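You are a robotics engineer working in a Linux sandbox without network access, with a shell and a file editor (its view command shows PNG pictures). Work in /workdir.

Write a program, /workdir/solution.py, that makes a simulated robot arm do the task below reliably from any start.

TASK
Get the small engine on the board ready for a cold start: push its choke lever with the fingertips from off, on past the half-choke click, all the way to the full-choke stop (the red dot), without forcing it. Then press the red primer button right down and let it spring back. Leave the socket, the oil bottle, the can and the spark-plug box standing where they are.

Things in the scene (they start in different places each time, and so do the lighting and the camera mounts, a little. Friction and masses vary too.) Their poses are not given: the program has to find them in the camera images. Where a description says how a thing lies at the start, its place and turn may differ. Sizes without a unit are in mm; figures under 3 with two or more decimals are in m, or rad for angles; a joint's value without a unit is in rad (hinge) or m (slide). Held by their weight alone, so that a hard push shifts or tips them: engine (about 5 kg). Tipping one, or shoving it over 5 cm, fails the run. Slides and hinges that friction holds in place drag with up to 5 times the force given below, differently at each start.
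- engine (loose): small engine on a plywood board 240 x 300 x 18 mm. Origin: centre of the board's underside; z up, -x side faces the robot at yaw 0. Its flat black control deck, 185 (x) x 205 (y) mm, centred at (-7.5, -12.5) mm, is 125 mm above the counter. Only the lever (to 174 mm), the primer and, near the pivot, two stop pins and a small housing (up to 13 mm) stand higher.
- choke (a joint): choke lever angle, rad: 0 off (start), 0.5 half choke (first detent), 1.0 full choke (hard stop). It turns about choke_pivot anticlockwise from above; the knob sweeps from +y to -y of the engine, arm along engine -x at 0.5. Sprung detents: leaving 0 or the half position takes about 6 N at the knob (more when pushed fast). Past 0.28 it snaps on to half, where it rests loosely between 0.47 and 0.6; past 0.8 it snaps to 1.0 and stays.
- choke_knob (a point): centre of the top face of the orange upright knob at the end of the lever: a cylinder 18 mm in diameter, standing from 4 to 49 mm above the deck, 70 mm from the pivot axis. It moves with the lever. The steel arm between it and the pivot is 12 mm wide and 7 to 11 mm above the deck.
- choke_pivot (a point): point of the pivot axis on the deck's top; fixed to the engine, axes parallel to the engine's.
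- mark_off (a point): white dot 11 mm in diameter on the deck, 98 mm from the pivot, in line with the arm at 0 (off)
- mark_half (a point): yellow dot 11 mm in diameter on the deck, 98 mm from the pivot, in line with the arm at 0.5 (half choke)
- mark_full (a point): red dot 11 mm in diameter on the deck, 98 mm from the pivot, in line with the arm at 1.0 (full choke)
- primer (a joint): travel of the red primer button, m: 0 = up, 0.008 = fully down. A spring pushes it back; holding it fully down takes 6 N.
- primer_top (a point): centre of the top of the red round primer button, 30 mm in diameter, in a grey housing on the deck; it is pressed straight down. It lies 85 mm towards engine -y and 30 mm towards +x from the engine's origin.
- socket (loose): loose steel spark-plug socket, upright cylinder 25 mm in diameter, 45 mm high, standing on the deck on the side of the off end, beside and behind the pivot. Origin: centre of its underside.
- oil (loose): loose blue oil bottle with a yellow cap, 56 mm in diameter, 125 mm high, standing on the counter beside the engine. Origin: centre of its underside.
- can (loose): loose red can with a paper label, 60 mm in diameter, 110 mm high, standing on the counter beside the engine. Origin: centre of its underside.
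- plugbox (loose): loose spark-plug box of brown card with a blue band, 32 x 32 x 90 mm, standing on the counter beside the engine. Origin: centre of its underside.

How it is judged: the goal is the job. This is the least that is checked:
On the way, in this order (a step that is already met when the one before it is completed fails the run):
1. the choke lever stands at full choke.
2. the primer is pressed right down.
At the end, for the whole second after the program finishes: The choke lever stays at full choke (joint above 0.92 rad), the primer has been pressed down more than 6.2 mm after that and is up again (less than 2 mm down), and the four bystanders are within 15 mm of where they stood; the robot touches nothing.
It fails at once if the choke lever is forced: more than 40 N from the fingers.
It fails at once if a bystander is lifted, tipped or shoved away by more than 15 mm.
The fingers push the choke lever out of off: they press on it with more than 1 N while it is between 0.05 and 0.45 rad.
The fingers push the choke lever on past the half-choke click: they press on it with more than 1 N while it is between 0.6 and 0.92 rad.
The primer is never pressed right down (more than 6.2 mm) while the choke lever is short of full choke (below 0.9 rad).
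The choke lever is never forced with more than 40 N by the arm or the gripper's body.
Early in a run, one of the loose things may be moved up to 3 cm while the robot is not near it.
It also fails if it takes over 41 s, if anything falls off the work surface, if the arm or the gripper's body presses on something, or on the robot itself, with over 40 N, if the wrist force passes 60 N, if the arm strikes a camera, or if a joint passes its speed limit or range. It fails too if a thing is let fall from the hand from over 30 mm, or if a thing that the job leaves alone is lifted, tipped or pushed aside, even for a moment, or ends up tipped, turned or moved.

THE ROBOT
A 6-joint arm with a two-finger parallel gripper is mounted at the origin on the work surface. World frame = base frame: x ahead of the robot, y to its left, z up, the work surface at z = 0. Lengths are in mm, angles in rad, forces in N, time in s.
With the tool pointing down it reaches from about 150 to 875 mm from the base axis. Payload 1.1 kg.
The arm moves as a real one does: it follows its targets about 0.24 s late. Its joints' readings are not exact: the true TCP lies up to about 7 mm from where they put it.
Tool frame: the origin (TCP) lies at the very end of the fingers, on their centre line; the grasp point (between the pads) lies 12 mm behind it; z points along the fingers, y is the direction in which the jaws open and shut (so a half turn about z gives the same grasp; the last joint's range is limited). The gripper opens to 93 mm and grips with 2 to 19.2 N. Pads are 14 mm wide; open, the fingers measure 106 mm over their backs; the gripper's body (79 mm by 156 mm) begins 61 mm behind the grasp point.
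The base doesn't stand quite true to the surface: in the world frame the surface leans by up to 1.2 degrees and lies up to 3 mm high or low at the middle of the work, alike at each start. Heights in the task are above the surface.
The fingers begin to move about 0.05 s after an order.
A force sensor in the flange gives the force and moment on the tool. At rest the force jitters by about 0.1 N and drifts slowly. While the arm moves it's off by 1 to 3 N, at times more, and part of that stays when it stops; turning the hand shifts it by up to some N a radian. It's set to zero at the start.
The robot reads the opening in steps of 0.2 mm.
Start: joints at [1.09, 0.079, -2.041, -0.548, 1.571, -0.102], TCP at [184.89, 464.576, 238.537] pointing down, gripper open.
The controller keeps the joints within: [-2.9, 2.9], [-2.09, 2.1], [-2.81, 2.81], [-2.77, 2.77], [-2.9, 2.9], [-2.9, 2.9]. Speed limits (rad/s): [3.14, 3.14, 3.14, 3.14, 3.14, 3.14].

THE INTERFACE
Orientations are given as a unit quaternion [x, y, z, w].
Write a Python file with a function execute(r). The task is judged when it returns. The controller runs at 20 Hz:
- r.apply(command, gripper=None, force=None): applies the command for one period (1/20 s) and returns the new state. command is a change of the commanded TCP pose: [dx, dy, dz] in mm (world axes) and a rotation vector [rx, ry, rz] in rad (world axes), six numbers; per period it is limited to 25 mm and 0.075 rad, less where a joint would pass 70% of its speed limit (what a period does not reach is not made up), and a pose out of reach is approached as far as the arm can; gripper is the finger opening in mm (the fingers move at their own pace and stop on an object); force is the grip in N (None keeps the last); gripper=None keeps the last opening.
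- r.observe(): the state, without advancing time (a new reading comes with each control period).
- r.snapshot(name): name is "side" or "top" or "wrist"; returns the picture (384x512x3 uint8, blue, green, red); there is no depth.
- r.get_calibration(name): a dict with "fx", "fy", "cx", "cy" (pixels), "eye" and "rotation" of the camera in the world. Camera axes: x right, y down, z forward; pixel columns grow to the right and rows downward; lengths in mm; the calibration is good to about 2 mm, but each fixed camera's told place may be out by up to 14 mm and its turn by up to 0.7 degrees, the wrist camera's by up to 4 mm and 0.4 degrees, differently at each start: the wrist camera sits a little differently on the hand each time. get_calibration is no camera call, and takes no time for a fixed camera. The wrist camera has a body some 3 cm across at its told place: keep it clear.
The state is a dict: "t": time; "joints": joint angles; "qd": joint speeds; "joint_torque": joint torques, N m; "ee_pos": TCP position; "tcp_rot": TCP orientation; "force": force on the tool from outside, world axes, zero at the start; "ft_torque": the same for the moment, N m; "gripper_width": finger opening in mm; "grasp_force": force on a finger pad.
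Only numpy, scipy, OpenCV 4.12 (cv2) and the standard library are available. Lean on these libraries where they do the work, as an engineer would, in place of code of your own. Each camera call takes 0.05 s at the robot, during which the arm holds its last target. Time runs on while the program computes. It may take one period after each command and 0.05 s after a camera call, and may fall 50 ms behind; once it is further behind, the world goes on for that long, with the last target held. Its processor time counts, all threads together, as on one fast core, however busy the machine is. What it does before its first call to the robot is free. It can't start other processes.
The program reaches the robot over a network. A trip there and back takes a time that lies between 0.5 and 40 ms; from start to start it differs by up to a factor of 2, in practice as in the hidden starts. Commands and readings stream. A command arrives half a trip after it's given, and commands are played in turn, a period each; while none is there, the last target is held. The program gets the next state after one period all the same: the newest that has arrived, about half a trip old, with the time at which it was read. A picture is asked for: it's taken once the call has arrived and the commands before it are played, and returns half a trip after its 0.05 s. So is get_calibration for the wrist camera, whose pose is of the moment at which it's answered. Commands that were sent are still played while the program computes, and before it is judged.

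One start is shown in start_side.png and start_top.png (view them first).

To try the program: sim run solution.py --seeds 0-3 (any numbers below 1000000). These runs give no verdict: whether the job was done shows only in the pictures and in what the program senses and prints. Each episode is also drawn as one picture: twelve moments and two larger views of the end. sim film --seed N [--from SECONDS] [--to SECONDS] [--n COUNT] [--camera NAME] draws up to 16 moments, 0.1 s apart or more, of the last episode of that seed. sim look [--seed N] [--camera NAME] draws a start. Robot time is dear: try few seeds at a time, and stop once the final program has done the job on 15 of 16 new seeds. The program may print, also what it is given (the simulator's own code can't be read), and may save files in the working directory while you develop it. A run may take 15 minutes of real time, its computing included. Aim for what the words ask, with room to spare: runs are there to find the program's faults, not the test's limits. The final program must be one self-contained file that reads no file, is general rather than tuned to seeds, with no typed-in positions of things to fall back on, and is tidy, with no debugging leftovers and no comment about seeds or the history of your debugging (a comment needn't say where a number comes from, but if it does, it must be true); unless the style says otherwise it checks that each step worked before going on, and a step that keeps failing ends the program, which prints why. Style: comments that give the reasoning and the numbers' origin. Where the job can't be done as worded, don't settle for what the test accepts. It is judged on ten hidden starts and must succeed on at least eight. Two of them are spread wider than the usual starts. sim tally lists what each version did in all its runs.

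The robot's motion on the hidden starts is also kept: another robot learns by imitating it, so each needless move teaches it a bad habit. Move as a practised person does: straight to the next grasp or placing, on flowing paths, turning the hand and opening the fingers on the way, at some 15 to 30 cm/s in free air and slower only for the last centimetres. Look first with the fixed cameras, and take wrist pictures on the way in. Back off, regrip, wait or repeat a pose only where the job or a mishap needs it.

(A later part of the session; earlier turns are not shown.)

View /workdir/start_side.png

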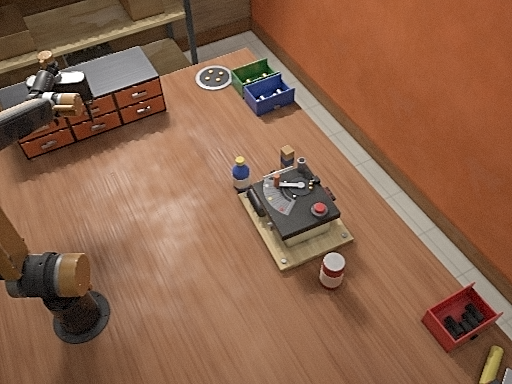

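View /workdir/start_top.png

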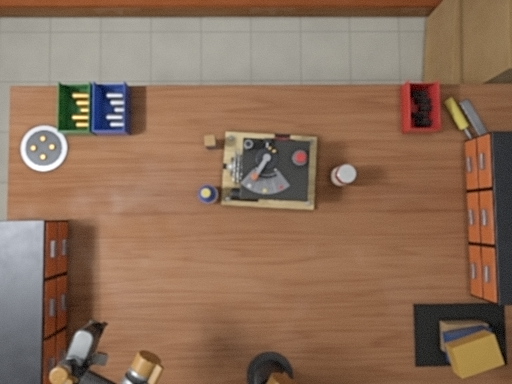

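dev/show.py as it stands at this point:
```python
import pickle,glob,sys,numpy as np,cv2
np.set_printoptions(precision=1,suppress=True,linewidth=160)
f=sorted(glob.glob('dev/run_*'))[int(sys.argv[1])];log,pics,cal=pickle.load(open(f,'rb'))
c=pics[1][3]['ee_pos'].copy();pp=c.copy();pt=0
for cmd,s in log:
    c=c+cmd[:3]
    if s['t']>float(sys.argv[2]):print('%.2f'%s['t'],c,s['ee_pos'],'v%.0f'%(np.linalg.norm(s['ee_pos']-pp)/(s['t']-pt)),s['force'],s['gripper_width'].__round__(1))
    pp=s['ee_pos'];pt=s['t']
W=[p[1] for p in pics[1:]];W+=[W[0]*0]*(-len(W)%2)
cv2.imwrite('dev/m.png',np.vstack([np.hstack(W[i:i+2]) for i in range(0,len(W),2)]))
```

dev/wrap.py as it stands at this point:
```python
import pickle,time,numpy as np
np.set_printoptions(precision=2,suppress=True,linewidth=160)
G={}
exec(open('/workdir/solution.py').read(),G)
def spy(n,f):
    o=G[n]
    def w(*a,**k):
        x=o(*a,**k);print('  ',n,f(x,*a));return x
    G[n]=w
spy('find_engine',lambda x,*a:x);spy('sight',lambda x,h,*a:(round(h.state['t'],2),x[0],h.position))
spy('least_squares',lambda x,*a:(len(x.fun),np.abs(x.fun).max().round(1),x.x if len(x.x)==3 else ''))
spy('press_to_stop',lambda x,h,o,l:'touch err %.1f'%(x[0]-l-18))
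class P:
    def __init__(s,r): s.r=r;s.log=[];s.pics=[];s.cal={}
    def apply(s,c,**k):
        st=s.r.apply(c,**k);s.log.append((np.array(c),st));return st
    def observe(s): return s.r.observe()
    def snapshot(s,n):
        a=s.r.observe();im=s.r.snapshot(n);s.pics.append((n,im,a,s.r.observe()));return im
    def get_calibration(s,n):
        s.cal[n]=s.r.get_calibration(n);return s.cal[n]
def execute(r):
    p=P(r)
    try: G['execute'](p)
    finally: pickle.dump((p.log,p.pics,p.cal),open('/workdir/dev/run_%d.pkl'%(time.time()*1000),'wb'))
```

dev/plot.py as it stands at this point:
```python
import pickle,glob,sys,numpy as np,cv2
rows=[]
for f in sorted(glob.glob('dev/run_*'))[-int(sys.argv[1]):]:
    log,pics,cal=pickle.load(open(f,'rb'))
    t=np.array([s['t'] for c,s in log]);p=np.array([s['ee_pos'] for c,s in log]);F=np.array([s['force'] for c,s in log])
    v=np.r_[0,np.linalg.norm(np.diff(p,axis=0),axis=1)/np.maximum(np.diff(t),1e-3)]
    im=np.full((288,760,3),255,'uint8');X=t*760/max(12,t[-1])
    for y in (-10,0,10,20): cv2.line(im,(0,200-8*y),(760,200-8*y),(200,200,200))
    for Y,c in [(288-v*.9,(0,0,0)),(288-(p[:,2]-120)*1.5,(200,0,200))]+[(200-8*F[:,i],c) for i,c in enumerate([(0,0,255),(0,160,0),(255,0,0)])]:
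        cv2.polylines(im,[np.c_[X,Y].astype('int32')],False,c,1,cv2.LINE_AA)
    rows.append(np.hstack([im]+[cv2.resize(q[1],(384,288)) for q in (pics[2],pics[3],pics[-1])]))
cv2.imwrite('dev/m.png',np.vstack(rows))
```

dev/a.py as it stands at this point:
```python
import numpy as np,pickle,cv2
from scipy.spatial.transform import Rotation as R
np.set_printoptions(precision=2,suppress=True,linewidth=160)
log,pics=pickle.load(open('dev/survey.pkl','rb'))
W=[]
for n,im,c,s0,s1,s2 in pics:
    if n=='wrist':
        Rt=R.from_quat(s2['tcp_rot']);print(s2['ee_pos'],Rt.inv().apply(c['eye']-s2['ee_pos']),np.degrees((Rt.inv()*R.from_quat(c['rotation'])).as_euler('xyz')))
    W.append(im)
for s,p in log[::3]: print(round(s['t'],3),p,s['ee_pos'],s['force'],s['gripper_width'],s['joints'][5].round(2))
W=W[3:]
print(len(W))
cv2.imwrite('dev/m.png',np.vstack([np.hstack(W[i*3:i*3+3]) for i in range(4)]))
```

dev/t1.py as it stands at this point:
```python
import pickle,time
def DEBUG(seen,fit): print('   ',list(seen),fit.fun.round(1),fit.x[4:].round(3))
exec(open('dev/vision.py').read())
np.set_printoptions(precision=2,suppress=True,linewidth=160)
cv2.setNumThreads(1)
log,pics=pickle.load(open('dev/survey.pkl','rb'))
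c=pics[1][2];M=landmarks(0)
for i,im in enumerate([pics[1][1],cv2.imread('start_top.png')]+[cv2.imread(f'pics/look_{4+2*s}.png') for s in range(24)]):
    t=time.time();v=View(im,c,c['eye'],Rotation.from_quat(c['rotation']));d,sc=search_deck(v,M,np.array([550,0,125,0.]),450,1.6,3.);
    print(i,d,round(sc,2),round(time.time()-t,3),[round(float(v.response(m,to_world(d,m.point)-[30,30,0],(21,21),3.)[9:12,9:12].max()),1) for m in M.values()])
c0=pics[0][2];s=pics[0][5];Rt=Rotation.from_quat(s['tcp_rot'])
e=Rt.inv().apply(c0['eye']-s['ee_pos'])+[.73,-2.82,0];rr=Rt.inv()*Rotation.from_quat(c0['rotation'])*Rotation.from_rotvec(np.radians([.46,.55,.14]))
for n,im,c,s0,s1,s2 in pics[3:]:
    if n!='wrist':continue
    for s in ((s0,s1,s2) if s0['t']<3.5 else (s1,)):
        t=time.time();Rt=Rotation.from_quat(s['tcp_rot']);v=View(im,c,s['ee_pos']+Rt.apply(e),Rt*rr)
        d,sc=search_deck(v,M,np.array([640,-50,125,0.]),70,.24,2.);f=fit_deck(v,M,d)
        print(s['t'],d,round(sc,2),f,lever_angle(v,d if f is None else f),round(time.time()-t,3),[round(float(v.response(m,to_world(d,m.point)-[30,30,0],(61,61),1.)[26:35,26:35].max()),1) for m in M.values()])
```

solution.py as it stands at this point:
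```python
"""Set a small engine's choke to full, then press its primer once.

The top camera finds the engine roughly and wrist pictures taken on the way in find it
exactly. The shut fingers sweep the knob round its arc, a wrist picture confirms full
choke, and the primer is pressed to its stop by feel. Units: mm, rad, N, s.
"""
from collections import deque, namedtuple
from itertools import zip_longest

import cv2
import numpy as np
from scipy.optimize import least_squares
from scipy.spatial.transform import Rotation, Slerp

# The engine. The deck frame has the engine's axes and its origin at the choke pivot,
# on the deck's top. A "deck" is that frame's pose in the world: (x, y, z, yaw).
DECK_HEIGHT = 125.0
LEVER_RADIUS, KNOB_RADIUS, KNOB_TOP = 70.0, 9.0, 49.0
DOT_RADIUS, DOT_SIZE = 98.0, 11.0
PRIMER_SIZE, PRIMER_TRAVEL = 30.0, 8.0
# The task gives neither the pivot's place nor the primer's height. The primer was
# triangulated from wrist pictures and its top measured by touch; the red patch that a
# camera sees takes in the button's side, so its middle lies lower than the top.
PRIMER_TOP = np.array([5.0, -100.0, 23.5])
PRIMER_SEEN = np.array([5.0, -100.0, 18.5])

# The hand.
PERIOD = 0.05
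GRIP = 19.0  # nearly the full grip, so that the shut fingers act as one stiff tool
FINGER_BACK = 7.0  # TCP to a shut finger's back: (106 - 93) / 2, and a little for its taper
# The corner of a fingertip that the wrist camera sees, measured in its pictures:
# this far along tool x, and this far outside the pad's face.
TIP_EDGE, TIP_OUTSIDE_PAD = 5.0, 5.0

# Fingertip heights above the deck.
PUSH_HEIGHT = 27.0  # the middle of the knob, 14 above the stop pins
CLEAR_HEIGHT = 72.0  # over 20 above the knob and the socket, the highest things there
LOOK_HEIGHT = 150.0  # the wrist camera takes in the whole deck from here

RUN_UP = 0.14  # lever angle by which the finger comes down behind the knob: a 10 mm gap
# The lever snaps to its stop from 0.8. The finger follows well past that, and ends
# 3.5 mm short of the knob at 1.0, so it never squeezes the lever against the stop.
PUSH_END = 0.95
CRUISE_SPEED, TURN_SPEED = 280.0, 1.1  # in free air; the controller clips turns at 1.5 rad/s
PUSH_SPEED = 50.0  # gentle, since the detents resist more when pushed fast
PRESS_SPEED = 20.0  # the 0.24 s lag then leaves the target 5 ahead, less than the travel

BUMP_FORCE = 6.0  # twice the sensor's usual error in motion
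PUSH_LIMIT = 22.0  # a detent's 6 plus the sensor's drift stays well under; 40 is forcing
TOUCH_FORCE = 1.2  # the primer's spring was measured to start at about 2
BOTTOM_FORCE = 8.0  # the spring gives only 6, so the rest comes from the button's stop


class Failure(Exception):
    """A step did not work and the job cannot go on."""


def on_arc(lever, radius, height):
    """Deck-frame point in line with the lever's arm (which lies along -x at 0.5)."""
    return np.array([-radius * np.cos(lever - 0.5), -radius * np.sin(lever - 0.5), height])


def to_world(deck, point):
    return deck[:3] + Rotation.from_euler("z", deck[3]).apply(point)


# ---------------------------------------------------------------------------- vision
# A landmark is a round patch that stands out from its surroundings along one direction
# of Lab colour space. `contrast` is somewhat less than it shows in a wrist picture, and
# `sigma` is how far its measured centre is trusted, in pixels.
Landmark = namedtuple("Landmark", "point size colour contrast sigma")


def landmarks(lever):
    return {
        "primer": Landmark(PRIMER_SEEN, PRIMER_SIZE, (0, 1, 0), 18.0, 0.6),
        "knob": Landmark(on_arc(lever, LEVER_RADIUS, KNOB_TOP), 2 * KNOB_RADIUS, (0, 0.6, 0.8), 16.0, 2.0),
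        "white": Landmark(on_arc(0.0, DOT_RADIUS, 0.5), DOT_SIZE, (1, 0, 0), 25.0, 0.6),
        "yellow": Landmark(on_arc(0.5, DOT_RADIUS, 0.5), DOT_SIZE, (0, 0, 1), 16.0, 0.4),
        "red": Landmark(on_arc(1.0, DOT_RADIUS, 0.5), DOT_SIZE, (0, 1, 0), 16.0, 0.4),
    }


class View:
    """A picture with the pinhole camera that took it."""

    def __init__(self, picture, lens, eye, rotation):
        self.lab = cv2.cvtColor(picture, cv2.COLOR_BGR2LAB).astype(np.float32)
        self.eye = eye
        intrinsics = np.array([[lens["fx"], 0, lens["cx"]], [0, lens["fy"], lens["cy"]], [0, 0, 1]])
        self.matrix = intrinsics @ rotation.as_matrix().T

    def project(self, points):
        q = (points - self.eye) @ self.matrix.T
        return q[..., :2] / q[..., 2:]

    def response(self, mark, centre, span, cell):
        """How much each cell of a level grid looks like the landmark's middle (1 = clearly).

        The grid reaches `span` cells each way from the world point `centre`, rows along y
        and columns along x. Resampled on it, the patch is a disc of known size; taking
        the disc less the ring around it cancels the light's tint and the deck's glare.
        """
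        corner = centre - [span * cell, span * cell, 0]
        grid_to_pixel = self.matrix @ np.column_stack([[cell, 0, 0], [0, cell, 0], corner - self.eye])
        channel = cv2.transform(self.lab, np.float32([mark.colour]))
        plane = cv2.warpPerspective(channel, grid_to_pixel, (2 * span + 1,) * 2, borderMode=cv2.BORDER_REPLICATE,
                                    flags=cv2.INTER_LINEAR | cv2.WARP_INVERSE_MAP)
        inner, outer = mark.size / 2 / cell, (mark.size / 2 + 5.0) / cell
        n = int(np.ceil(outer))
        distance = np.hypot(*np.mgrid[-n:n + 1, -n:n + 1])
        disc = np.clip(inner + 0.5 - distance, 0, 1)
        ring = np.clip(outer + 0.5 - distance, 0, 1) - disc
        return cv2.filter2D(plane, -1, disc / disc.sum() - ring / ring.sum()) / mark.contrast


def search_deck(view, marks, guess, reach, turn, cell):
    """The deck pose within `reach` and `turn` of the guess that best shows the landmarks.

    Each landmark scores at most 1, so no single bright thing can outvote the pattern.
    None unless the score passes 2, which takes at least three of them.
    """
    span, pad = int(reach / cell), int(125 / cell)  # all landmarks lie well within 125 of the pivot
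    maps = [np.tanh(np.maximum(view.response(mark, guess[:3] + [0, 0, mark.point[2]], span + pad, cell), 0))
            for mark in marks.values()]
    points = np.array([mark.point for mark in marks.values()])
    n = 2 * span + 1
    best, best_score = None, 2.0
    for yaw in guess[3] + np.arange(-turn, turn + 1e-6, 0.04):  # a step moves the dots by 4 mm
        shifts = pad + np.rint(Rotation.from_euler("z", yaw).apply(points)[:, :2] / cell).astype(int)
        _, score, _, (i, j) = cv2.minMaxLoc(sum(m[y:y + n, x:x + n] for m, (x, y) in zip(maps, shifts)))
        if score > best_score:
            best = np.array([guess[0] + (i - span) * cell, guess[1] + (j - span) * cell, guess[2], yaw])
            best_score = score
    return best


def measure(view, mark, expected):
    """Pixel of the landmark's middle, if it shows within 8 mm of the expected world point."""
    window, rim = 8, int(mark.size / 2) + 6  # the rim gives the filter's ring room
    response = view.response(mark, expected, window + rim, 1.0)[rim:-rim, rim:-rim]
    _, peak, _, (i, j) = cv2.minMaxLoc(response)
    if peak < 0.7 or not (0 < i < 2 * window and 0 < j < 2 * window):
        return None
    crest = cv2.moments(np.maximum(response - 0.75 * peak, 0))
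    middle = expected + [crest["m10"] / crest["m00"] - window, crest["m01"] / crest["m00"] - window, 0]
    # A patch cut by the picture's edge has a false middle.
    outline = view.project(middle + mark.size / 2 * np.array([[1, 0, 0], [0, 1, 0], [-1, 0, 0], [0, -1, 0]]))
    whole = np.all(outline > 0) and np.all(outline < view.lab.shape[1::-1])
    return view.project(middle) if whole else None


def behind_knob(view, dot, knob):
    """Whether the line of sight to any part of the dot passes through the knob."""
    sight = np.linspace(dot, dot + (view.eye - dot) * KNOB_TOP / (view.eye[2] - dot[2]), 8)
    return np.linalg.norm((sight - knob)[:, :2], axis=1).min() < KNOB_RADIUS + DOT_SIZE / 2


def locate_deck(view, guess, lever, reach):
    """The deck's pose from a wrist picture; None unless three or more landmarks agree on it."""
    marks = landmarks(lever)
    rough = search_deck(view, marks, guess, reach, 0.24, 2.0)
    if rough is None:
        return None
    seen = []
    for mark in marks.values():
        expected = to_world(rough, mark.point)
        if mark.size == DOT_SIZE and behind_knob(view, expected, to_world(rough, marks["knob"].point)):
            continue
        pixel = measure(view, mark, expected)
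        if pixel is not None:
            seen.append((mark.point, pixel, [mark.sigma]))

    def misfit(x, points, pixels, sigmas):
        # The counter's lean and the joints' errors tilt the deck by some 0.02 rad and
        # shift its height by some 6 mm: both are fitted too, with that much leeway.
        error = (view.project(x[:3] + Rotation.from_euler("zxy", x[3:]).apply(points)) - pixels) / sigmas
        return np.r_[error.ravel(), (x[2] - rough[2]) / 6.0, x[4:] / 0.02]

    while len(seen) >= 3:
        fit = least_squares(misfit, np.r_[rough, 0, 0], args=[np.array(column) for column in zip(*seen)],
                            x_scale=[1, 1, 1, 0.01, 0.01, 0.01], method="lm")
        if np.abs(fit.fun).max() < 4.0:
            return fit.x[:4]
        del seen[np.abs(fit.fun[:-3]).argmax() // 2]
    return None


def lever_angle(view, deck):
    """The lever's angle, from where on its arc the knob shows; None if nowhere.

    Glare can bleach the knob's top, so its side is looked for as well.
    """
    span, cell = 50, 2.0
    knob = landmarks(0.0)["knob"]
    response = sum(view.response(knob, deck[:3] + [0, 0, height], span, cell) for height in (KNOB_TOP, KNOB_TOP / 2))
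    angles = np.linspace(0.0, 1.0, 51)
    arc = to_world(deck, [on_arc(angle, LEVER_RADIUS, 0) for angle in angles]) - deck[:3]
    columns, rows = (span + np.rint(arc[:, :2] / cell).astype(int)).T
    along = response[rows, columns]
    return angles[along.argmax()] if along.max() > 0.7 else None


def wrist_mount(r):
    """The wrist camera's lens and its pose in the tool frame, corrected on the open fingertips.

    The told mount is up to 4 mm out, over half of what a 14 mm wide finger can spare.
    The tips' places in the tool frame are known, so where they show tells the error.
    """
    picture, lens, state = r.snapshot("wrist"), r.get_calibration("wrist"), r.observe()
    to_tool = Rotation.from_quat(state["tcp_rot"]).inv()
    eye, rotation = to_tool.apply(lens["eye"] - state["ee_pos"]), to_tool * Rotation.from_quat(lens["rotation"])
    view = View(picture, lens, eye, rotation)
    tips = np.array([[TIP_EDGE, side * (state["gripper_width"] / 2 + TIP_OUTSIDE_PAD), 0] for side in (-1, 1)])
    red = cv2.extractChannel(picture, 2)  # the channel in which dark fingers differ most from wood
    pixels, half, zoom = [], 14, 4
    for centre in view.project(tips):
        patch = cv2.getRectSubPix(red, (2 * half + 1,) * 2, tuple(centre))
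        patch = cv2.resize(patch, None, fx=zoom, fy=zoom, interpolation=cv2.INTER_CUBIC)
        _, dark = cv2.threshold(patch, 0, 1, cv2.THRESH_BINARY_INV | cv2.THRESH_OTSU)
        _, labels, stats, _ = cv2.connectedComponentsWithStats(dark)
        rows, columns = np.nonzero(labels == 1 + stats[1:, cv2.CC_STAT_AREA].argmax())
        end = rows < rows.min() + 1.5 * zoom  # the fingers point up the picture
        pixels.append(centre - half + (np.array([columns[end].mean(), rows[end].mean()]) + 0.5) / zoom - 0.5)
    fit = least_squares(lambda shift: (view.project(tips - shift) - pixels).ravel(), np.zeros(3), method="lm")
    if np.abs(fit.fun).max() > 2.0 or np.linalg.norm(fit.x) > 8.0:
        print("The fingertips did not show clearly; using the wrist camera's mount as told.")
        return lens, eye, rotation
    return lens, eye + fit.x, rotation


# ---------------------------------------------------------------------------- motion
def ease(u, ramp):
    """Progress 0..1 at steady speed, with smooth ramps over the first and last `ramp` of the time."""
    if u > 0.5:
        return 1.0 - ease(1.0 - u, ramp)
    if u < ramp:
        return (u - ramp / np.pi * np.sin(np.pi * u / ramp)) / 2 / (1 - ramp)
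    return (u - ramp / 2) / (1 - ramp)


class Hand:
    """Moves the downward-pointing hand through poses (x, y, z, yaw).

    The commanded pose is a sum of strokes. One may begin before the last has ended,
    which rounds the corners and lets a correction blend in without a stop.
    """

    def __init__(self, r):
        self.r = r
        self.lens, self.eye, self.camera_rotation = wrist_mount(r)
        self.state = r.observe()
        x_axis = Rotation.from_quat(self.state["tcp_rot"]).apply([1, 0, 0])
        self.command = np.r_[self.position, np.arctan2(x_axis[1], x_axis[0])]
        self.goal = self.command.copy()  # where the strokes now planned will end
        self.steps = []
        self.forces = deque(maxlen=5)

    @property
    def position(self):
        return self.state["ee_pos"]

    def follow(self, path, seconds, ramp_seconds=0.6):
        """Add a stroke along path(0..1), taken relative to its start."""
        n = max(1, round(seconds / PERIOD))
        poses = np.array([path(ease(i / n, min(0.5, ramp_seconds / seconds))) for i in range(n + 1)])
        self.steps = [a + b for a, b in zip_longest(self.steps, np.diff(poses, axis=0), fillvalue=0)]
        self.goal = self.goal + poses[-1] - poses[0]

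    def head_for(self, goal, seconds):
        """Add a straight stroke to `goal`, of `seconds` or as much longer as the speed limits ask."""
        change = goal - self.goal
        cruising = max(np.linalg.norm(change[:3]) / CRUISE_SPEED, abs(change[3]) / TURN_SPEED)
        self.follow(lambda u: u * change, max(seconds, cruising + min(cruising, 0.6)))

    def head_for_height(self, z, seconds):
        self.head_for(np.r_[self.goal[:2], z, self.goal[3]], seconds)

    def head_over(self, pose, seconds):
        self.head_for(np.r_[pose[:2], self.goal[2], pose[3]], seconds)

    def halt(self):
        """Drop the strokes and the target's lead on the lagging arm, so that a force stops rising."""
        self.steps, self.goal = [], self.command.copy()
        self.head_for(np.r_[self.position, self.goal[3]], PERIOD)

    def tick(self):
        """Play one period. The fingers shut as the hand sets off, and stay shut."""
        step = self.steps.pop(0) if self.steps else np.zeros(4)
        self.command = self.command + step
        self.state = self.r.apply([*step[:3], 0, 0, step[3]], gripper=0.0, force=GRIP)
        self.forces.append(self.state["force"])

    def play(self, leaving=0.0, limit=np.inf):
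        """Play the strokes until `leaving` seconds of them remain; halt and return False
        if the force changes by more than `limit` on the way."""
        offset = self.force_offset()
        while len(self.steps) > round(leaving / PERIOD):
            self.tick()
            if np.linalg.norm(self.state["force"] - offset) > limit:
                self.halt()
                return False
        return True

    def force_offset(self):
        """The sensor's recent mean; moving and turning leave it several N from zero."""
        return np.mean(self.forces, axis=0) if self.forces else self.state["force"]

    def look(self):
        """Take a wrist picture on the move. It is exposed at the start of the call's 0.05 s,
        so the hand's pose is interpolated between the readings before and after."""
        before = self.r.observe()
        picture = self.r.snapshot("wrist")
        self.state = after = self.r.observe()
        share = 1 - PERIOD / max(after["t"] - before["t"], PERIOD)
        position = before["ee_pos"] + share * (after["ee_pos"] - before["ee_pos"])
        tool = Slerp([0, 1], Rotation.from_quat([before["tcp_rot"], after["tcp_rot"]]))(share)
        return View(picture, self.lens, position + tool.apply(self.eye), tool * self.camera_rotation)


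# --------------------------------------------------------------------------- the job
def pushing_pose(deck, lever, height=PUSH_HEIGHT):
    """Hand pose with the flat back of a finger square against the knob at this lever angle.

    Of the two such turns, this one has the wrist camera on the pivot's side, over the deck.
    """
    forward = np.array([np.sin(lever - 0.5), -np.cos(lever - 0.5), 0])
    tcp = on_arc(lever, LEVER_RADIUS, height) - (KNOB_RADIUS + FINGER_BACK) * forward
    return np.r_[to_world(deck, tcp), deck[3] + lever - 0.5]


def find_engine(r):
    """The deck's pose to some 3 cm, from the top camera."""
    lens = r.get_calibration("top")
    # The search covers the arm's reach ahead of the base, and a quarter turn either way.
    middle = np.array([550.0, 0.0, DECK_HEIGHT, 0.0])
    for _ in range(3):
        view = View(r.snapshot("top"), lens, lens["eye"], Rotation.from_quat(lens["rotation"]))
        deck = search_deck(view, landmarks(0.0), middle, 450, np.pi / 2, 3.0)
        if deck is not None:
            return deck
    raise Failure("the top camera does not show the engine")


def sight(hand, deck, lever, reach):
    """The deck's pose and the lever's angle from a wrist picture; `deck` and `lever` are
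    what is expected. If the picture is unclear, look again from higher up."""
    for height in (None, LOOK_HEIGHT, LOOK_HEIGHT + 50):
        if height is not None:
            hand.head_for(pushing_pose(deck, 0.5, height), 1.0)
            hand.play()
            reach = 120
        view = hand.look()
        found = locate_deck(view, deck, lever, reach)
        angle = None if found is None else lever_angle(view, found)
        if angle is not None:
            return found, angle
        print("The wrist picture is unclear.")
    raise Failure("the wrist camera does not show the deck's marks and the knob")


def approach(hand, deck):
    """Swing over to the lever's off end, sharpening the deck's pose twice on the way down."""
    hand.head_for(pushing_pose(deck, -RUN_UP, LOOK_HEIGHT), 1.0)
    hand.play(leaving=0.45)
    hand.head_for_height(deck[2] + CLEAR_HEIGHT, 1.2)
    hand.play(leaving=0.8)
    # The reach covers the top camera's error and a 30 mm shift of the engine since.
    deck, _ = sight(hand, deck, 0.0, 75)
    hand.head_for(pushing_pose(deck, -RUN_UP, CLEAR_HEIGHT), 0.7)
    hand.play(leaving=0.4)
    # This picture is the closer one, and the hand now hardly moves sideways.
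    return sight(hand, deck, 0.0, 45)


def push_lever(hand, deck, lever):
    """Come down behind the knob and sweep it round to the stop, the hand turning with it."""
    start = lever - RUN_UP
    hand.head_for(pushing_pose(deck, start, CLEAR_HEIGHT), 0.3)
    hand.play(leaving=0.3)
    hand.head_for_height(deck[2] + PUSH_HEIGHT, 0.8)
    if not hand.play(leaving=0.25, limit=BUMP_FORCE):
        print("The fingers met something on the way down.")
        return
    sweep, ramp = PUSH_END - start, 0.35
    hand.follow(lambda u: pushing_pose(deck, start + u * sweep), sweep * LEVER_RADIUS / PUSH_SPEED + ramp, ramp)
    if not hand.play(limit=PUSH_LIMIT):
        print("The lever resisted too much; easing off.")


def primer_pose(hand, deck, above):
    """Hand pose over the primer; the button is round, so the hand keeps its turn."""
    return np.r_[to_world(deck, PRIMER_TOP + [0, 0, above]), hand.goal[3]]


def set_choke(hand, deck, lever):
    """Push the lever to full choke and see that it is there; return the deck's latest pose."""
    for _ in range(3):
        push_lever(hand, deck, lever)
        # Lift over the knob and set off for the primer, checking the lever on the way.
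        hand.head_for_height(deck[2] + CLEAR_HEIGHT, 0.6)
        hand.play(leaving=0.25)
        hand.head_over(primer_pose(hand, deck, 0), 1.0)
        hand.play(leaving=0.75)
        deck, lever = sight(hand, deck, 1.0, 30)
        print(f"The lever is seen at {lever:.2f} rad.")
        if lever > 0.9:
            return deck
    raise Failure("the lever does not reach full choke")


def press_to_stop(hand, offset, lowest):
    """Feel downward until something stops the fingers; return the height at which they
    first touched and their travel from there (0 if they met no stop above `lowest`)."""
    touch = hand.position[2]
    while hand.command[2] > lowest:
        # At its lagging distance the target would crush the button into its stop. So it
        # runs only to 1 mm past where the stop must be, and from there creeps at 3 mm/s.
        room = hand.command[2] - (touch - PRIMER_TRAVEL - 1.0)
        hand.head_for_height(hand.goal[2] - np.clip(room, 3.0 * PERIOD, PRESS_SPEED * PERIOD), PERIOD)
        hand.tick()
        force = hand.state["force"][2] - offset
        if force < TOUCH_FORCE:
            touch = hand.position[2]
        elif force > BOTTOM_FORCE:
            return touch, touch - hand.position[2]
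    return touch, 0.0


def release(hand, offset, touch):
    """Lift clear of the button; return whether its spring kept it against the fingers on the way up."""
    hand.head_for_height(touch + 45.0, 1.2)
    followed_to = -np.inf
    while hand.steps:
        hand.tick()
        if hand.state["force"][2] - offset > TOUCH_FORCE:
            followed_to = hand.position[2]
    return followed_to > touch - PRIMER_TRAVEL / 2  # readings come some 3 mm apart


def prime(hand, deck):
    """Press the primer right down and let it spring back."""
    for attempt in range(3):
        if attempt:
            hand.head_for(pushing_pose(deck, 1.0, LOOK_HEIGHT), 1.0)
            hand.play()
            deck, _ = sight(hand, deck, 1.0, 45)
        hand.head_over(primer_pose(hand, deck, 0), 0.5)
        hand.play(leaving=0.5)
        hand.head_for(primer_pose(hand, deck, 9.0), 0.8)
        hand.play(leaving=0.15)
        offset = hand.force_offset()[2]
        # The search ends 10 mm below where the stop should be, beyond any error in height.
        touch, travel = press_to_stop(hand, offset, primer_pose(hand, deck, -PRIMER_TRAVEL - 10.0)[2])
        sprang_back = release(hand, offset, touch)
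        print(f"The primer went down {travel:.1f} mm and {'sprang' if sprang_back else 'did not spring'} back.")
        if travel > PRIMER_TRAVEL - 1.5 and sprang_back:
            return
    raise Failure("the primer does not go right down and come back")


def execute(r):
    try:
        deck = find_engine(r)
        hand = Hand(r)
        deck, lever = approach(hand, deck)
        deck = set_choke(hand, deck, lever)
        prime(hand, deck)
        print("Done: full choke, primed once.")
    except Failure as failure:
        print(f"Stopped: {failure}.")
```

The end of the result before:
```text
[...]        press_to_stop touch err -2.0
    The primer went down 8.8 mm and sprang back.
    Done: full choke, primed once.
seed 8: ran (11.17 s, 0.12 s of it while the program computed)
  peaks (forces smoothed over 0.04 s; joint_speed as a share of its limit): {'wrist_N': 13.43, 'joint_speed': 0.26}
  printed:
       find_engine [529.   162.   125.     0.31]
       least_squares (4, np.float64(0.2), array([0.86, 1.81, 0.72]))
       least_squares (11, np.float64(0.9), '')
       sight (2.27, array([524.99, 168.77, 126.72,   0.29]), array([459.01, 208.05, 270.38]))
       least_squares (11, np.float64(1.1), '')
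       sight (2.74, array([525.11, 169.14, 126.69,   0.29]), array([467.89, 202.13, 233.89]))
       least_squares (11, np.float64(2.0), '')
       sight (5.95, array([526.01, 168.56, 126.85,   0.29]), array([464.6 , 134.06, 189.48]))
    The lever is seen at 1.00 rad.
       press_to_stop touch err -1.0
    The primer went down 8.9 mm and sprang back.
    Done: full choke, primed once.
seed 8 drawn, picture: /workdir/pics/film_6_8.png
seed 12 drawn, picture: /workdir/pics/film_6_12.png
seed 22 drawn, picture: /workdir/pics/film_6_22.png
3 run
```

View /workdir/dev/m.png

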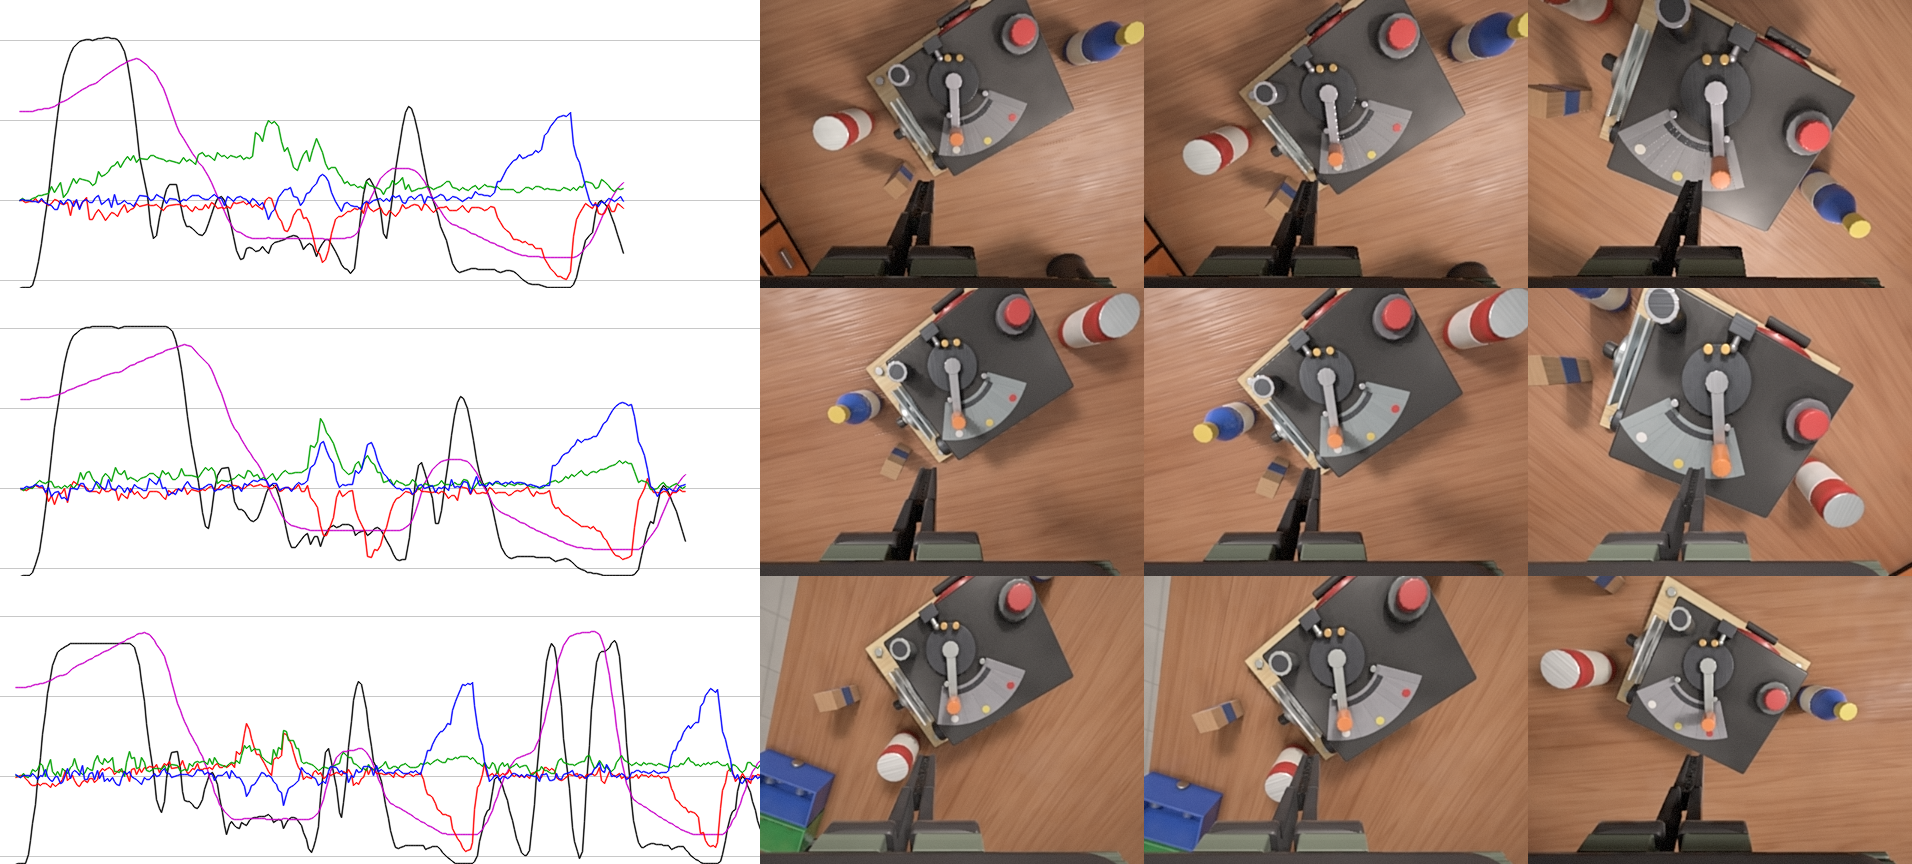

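```bash
cd /workdir; python3 dev/show.py -3 8.2 | head -45; echo; python3 dev/show.py -2 10 | head -30;echo;  python3 dev/show.py -1 8.8 | head -30
```

```text
8.25 [559.2  74.1 139.6] [559.6  74.7 141.9] v9 [-5.4  1.2  5.2] 0.5
8.30 [559.2  74.1 139.5] [559.6  74.7 141.5] v7 [-5.1  1.6  5.4] 0.5
8.35 [559.2  74.1 139.3] [559.6  74.7 141.3] v6 [-5.6  1.5  5.5] 0.5
8.40 [559.2  74.1 139.2] [559.6  74.7 141.1] v4 [-5.5  1.3  5.7] 0.5
8.45 [559.2  74.1 139. ] [559.6  74.7 140.9] v4 [-6.1  1.7  6.1] 0.5
8.50 [559.2  74.1 138.9] [559.6  74.7 140.7] v3 [-6.1  1.6  6. ] 0.5
8.55 [559.2  74.1 138.7] [559.6  74.7 140.5] v3 [-6.1  1.5  6.3] 0.5
8.60 [559.2  74.1 138.6] [559.6  74.7 140.5] v2 [-7.3  1.3  8.1] 0.5
8.65 [559.2  74.1 138.4] [559.6  74.7 140.4] v1 [-7.9  1.4  8.5] 0.5
8.70 [559.2  74.1 138.4] [559.7  74.7 140.4] v1 [-8.6  1.3  9.2] 0.5
8.75 [559.2  74.1 138.6] [559.7  74.7 140.4] v1 [-9.1  1.4  9.8] 0.5
8.80 [559.2  74.1 139.1] [559.7  74.7 140.4] v0 [-9.5  1.1 10.3] 0.5
8.85 [559.2  74.1 140. ] [559.7  74.7 140.4] v0 [-9.6  1.1 10.5] 0.5
8.90 [559.2  74.1 141.5] [559.7  74.7 140.4] v0 [-9.8  1.6 10.6] 0.5
8.95 [559.2  74.1 143.5] [559.7  74.7 140.4] v0 [-9.9  1.5 10.4] 0.5
9.00 [559.2  74.1 146.1] [559.7  74.7 140.4] v1 [-9.   1.2 10.9] 0.5
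9.05 [559.2  74.1 149.4] [559.5  74.7 140.5] v3 [-4.6  1.6  7. ] 0.5
9.10 [559.2  74.1 153.1] [559.5  74.7 141.1] v12 [-2.5  1.2  5.5] 0.5
9.15 [559.2  74.1 157.3] [559.5  74.7 142.4] v26 [-1.6  1.7  4.6] 0.5
9.20 [559.2  74.1 161.8] [559.5  74.7 144.4] v40 [-1.1  1.5  3.2] 0.5
9.25 [559.2  74.1 166.4] [559.5  74.7 147. ] v53 [-0.5  2.3  1.7] 0.5
9.30 [559.2  74.1 171. ] [559.1  74.7 149.9] v58 [-0.9  2.2 -0.1] 0.5
9.35 [559.2  74.1 175.5] [558.4  74.7 152.9] v62 [-1.1  2.1 -0.7] 0.5
9.40 [559.2  74.1 179.7] [558.4  74.7 157.1] v82 [-0.3  1.5 -0.5] 0.5
9.45 [559.2  74.1 183.4] [558.8  74.7 161.8] v95 [-1.7  1.5 -0.8] 0.5
9.50 [559.2  74.1 186.6] [559.1  74.7 166.6] v97 [-1.8  2.6 -0.2] 0.5
9.55 [559.2  74.1 189.3] [559.3  74.7 171.3] v94 [-1.7  2.3 -0.5] 0.5
9.60 [559.2  74.1 191.3] [559.5  74.7 175.7] v88 [-0.6  1.8  0.2] 0.5
9.65 [559.2  74.1 192.8] [559.6  74.7 179.7] v80 [-1.4  1.3  0.1] 0.5
9.70 [559.2  74.1 193.7] [559.6  74.7 183.2] v70 [-1.4  1.1 -0.2] 0.5
9.75 [559.2  74.1 194.2] [559.7  74.7 186.2] v60 [-0.5  1.4  0. ] 0.5
9.80 [559.2  74.1 194.3] [559.7  74.7 188.7] v49 [-0.7  1.3  0.5] 0.5
9.85 [559.2  74.1 194.4] [559.6  74.7 190.6] v38 [-1.   1.5 -0.1] 0.5

10.03 [ 637.5 -155.3  146.1] [ 637.9 -154.8  137.6] v2 [-5.   2.1  9. ] 0.5
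10.07 [ 637.5 -155.3  149.9] [ 637.7 -154.7  137.9] v7 [-1.6  0.6  5.8] 0.5
10.12 [ 637.5 -155.3  154.1] [ 637.7 -154.7  139.1] v23 [-0.8  0.9  5. ] 0.5
10.18 [ 637.5 -155.3  158.6] [ 637.8 -154.7  140.9] v38 [-0.   0.8  4. ] 0.5
10.22 [ 637.5 -155.3  163.3] [ 637.7 -154.7  143.5] v51 [1.2 0.6 2.3] 0.5
10.28 [ 637.5 -155.3  167.9] [ 637.5 -154.7  146.5] v60 [ 0.2 -0.2  0.2] 0.5
10.32 [ 637.5 -155.3  172.4] [ 636.7 -154.4  149.3] v59 [-0.5 -0.2 -0.1] 0.5
10.38 [ 637.5 -155.3  176.6] [ 636.6 -154.4  153.3] v79 [-0.5 -0.  -1. ] 0.5
10.43 [ 637.5 -155.3  180.4] [ 636.9 -154.5  158. ] v96 [-0.7  0.5 -0.5] 0.5
10.47 [ 637.5 -155.3  183.6] [ 637.3 -154.6  163. ] v100 [-0.4  0.7 -0. ] 0.5
10.53 [ 637.5 -155.3  186.3] [ 637.5 -154.7  167.9] v98 [-0.4  0.2 -0.3] 0.5
10.57 [ 637.5 -155.3  188.3] [ 637.7 -154.7  172.4] v91 [-1.   0.1 -0. ] 0.5
10.62 [ 637.5 -155.3  189.8] [ 637.8 -154.8  176.5] v82 [-0.6  0.3 -0.3] 0.5
10.68 [ 637.5 -155.3  190.7] [ 637.8 -154.8  180.1] v72 [-0.5  0.5 -0.4] 0.5
10.72 [ 637.5 -155.3  191.2] [ 637.9 -154.8  183.1] v61 [-0.2  0.1  0.2] 0.5
10.78 [ 637.5 -155.3  191.4] [ 637.9 -154.8  185.6] v50 [-0.4 -0.1  0.3] 0.5
10.82 [ 637.5 -155.3  191.4] [ 637.9 -154.8  187.5] v39 [-0.4  0.1  0.4] 0.5

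8.81 [589.2   1.6 138.4] [589.6   2.2 143. ] v20 [-3.4  1.9  4.7] 0.5
8.86 [589.2   1.6 138.3] [589.6   2.2 142.1] v19 [-4.2  2.1  5. ] 0.5
8.91 [589.2   1.6 138.1] [589.6   2.2 141.3] v16 [-4.4  1.8  5.5] 0.5
8.96 [589.2   1.6 138. ] [589.5   2.2 140.6] v12 [-4.8  1.7  5.6] 0.5
9.01 [589.2   1.6 137.8] [589.5   2.2 140.2] v9 [-4.8  1.7  6.1] 0.5
9.06 [589.2   1.6 137.7] [589.5   2.2 139.8] v7 [-4.9  2.2  6.5] 0.5
9.11 [589.2   1.6 137.5] [589.5   2.2 139.6] v5 [-5.1  2.   6.5] 0.5
9.16 [589.2   1.6 137.4] [589.6   2.2 139.4] v3 [-6.6  2.   8.2] 0.5
9.21 [589.2   1.6 137.2] [589.6   2.2 139.4] v0 [-7.3  2.4  9.3] 0.5
9.26 [589.2   1.6 137.3] [589.6   2.2 139.4] v1 [-7.9  2.2  9.9] 0.5
9.31 [589.2   1.6 137.5] [589.6   2.2 139.4] v1 [-8.3  2.4 10.8] 0.5
9.36 [589.2   1.6 137.9] [589.6   2.2 139.4] v0 [-8.9  2.4 11.4] 0.5
9.41 [589.2   1.6 138.8] [589.6   2.2 139.4] v0 [-9.4  2.4 11.3] 0.5
9.46 [589.2   1.6 140.3] [589.6   2.2 139.4] v0 [-9.3  2.4 11.6] 0.5
9.51 [589.2   1.6 142.3] [589.6   2.2 139.4] v0 [-9.2  2.  11.5] 0.5
9.56 [589.2   1.6 144.9] [589.6   2.2 139.4] v0 [-8.4  2.3 11.7] 0.5
9.61 [589.2   1.6 148.1] [589.5   2.2 139.4] v3 [-4.2  2.1  8.8] 0.5
9.66 [589.2   1.6 151.8] [589.4   2.2 139.9] v10 [-1.5  1.6  6.2] 0.5
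9.71 [589.2   1.6 155.9] [589.4   2.2 141.2] v25 [-1.1  1.5  4.8] 0.5
9.76 [589.2   1.6 160.3] [589.4   2.2 143.1] v38 [0.1 1.2 3.8] 0.5
9.81 [589.2   1.6 164.9] [589.4   2.2 145.7] v52 [1.5 1.7 1.8] 0.5
9.86 [589.2   1.6 169.5] [589.1   2.2 148.6] v59 [-0.1  1.   0.4] 0.5
9.91 [589.2   1.6 173.9] [588.4   2.3 151.5] v60 [ 0.1  1.  -0.7] 0.5
9.96 [589.2   1.6 178.1] [588.4   2.3 155.5] v80 [ 0.4  1.7 -0.3] 0.5
10.01 [589.2   1.6 181.8] [588.7   2.2 160.2] v93 [-0.   1.4  0.1] 0.5
10.06 [589.2   1.6 185. ] [589.    2.2 165. ] v97 [0.6 0.3 0. ] 0.5
10.11 [589.2   1.6 187.6] [589.3   2.2 169.7] v94 [-0.1  1.2 -0.5] 0.5
10.16 [589.2   1.6 189.6] [589.4   2.2 174.1] v88 [ 0.4  1.7 -0.1] 0.5
10.21 [589.2   1.6 191. ] [589.5   2.2 178. ] v79 [ 0.2  1.2 -0.1] 0.5
10.26 [589.2   1.6 191.9] [589.6   2.2 181.5] v70 [ 0.3  1.6 -0.3] 0.5
Exception ignored on flushing sys.stdout:
BrokenPipeError: [Errno 32] Broken pipe
```

```bash
cd /workdir; python3 - <<'E'
s=open('solution.py').read()
def rep(a,b):
    global s
    assert s.count(a)==1,a
    s=s.replace(a,b)
rep('''    hand.head_for(pushing_pose(deck, start, CLEAR_HEIGHT), 0.3)
    hand.play(leaving=0.3)
    hand.head_for_height(deck[2] + PUSH_HEIGHT, 0.8)
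    if not hand.play(leaving=0.25, limit=BUMP_FORCE):
        print("The fingers met something on the way down.")
        return
    sweep, ramp = PUSH_END - start, 0.35
    hand.follow(lambda u: pushing_pose(deck, start + u * sweep), sweep * LEVER_RADIUS / PUSH_SPEED + ramp, ramp)
    if not hand.play(limit=PUSH_LIMIT):
''','''    hand.head_for(pushing_pose(deck, start, CLEAR_HEIGHT), 0.3)
    # The descent may overlap only a sideways move that is smaller than the gap behind the knob.
    lined_up = np.linalg.norm((hand.goal - hand.command)[:2]) < RUN_UP * LEVER_RADIUS
    hand.play(leaving=0.4 if lined_up else 0.0)
    hand.head_for_height(deck[2] + PUSH_HEIGHT, 0.8)
    hand.play(leaving=0.25)
    sweep, ramp = PUSH_END - start, 0.35
    seconds = sweep * LEVER_RADIUS / PUSH_SPEED + ramp
    hand.follow(lambda u: pushing_pose(deck, start + u * sweep), seconds, ramp)
    # While the sweep gathers speed the lagging arm is still coming down, and should feel nothing.
    if not hand.play(leaving=seconds - ramp, limit=BUMP_FORCE):
        print("The fingers met something on the way down.")
    elif not hand.play(limit=PUSH_LIMIT):
''')
rep('''    hand.head_for_height(touch + 45.0, 1.2)
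    followed_to = -np.inf
    while hand.steps:
        hand.tick()
        if hand.state["force"][2] - offset > TOUCH_FORCE:
            followed_to = hand.position[2]
    return followed_to > touch - PRIMER_TRAVEL / 2  # readings come some 3 mm apart
''','''    followed_to = -np.inf
    # Gently through the button's travel, or the fingers outrun its damped spring; then away.
    for height, seconds, leaving in ((touch + 2.0, 0.6, 0.15), (touch + 45.0, 0.7, 0.0)):
        hand.head_for_height(height, seconds)
        while len(hand.steps) > round(leaving / PERIOD):
            hand.tick()
            if hand.state["force"][2] - offset > TOUCH_FORCE:
                followed_to = hand.position[2]
    # Near the top the spring's force fades into the sensor's noise, so half way must do.
    return followed_to > touch - PRIMER_TRAVEL / 2
''')
rep("primer_pose(hand, deck, 9.0)","primer_pose(hand, deck, 7.0)")
rep("-100.0, 23.5]","-100.0, 23.0]")
open('solution.py','w').write(s)
E
cat > dev/t2.py <<'E'
import pickle,glob
src=open('solution.py').read().replace("best, best_score = None, 2.0","best, best_score = None, 0").replace("    return best\n","    return best,best_score\n")
exec(src)
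np.set_printoptions(precision=2,suppress=True,linewidth=160)
log,pics=pickle.load(open('dev/survey.pkl','rb'));c=pics[1][2];M=landmarks(0);mid=np.array([550,0,125,0.])
for i,im in enumerate([cv2.imread(f'pics/look_{4+2*s}.png') for s in range(24)]):
    mk=lambda im:View(im,c,c['eye'],Rotation.from_quat(c['rotation']))
    v=mk(im);d,sc=search_deck(v,M,mid,450,np.pi/2,3.)
    dd,sd=search_deck(mk((im*.55).astype('uint8')),M,mid,450,np.pi/2,3.)
    im2=im.copy();cv2.fillPoly(im2,[v.project(to_world(d,[[-125,-130,0],[70,-130,0],[70,80,0],[-125,80,0]])).astype('int32')],(60,60,60))
    d2,s2=search_deck(mk(im2),M,mid,450,np.pi/2,3.)
    print(i,d,round(sc,2),'dark',round(sd,2),np.abs(dd-d).max(),'no deck',round(s2,2))
E
python3 dev/t2.py
cat > dev/fault.py <<'E'
exec(open('/workdir/dev/wrap.py').read())
fe=G['find_engine'];G['find_engine']=lambda r:fe(r)+[35,-35,0,0.08]
pl=G['push_lever'];n=[0]
def p2(h,d,l):
    n[0]+=1;G['PUSH_END']=0.45 if n[0]==1 else 0.95;return pl(h,d,l)
G['push_lever']=p2
ld=G['locate_deck'];m=[0]
def l2(*a):
    m[0]+=1;return None if m[0]==4 else ld(*a)
G['locate_deck']=l2
E
sim run dev/fault.py --seeds 7; sim run dev/wrap.py --seeds 12,18; python3 dev/plot.py 3
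```

View /workdir/dev/m.png

```text
0 [628.   -78.   125.    -0.09] 2.87 dark 2.01 0.0 no deck 1.59
1 [628.   153.   125.     0.23] 3.07 dark 2.17 0.0 no deck 1.59
2 [532.    36.   125.    -0.21] 2.68 dark 1.87 0.0 no deck 1.65
3 [652.   -21.   125.     0.11] 2.79 dark 1.99 0.0 no deck 1.52
4 [610.    24.   125.     0.03] 2.86 dark 2.03 0.0 no deck 1.45
5 [661.   180.   125.    -0.25] 2.82 dark 2.03 3.0 no deck 1.72
6 [631.   -15.   125.    -0.41] 2.73 dark 1.95 0.0 no deck 1.45
7 [697.   114.   125.    -0.25] 2.96 dark 2.12 3.0 no deck 1.55
8 [535.   162.   125.     0.27] 3.02 dark 2.2 0.0 no deck 1.46
9 [616.    54.   125.     0.07] 2.81 dark 2.01 0.0 no deck 1.64
10 [ 634.   -135.    125.     -0.53] 2.87 dark 2.08 0.0 no deck 1.51
11 [589.   -75.   125.    -0.29] 2.92 dark 2.08 0.0 no deck 1.63
12 [658.    75.   125.    -0.57] 2.89 dark 2.06 3.0 no deck 1.63
13 [682.   201.   125.    -0.41] 2.7 dark 1.91 0.0 no deck 1.53
14 [ 634.   -150.    125.     -0.13] 2.78 dark 1.9 0.0 no deck 1.42
15 [652.   150.   125.    -0.41] 2.69 dark 1.85 0.0 no deck 1.31
16 [559.    21.   125.     0.03] 2.86 dark 2.05 0.0 no deck 1.33
17 [691.   -99.   125.    -0.37] 2.84 dark 2.01 3.0 no deck 1.65
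18 [691.   -27.   125.    -0.57] 2.83 dark 2.02 3.0 no deck 1.5
19 [631.   126.   125.    -0.41] 2.63 dark 1.84 0.0 no deck 1.45
20 [601.    36.   125.     0.03] 2.89 dark 2.04 0.0 no deck 1.71
21 [571.    39.   125.    -0.21] 2.7 dark 1.84 0.0 no deck 1.37
22 [616.   -78.   125.     0.39] 2.85 dark 1.99 3.0 no deck 1.66
23 [703.   -99.   125.    -0.29] 2.68 dark 1.86 0.0 no deck 1.32
seed 7: ran (16.5 s, 0.12 s of it while the program computed)
  peaks (forces smoothed over 0.04 s; joint_speed as a share of its limit): {'wrist_N': 13.45, 'joint_speed': 0.3}
  printed:
       find_engine [694.   132.   125.    -0.21]
       least_squares (4, np.float64(0.3), array([0.35, 1.95, 0.39]))
       least_squares (11, np.float64(1.4), '')
       sight (2.97, array([687.77, 140.77, 124.04,  -0.2 ]), array([678.76, 163.75, 271.46]))
       least_squares (11, np.float64(1.3), '')
       sight (3.43, array([688.73, 140.09, 123.5 ,  -0.2 ]), array([681.72, 167.99, 233.25]))
       least_squares (11, np.float64(3.5), '')
       sight (6.25, array([689.32, 138.72, 124.9 ,  -0.19]), array([626.47, 172.06, 187.64]))
    The lever is seen at 0.46 rad.
    The wrist picture is unclear.
       least_squares (11, np.float64(1.3), '')
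       sight (10.98, array([688.63, 139.73, 124.11,  -0.2 ]), array([627.72, 160.25, 270.15]))
    The lever is seen at 1.00 rad.
       press_to_stop touch err -1.2
    The primer went down 8.3 mm and sprang back.
    Done: full choke, primed once.
seed 7 drawn, picture: /workdir/pics/film_7_7.png
1 run
seed 12: ran (11.67 s, 0.12 s of it while the program computed)
  peaks (forces smoothed over 0.04 s; joint_speed as a share of its limit): {'wrist_N': 14.32, 'joint_speed': 0.25}
  printed:
       find_engine [643.    96.   125.    -0.57]
       least_squares (4, np.float64(0.0), array([-1.37,  0.89,  2.13]))
       least_squares (11, np.float64(1.0), '')
       sight (3.08, array([639.16,  89.89, 124.16,  -0.57]), array([623.68, 173.22, 271.44]))
       least_squares (11, np.float64(1.0), '')
       sight (3.54, array([639.71,  88.95, 123.74,  -0.58]), array([632.73, 166.66, 233.34]))
       least_squares (11, np.float64(1.7), '')
       sight (6.66, array([639.46,  88.18, 124.25,  -0.58]), array([573.39, 112.92, 187.81]))
    The lever is seen at 0.98 rad.
       press_to_stop touch err 1.1
    The primer went down 8.9 mm and sprang back.
    Done: full choke, primed once.
seed 18: ran (11.6 s, 0.12 s of it while the program computed)
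  peaks (forces smoothed over 0.04 s; joint_speed as a share of its limit): {'wrist_N': 14.06, 'joint_speed': 0.25}
  printed:
       find_engine [679.   -30.   125.    -0.61]
       least_squares (4, np.float64(0.2), array([ 2.07, -0.01,  2.72]))
       least_squares (11, np.float64(0.9), '')
       sight (3.16, array([672.1 , -30.93, 123.23,  -0.62]), array([662.56,  49.31, 271.21]))
       least_squares (11, np.float64(0.9), '')
       sight (3.62, array([671.8 , -30.72, 121.25,  -0.62]), array([670.99,  42.25, 232.14]))
       least_squares (11, np.float64(2.1), '')
       sight (6.74, array([672.22, -32.  , 124.84,  -0.62]), array([606.65,  -4.1 , 185.98]))
    The lever is seen at 1.00 rad.
       press_to_stop touch err -1.6
    The primer went down 8.0 mm and sprang back.
    Done: full choke, primed once.
seed 12 drawn, picture: /workdir/pics/film_9_12.png
seed 18 drawn, picture: /workdir/pics/film_9_18.png
2 run
```

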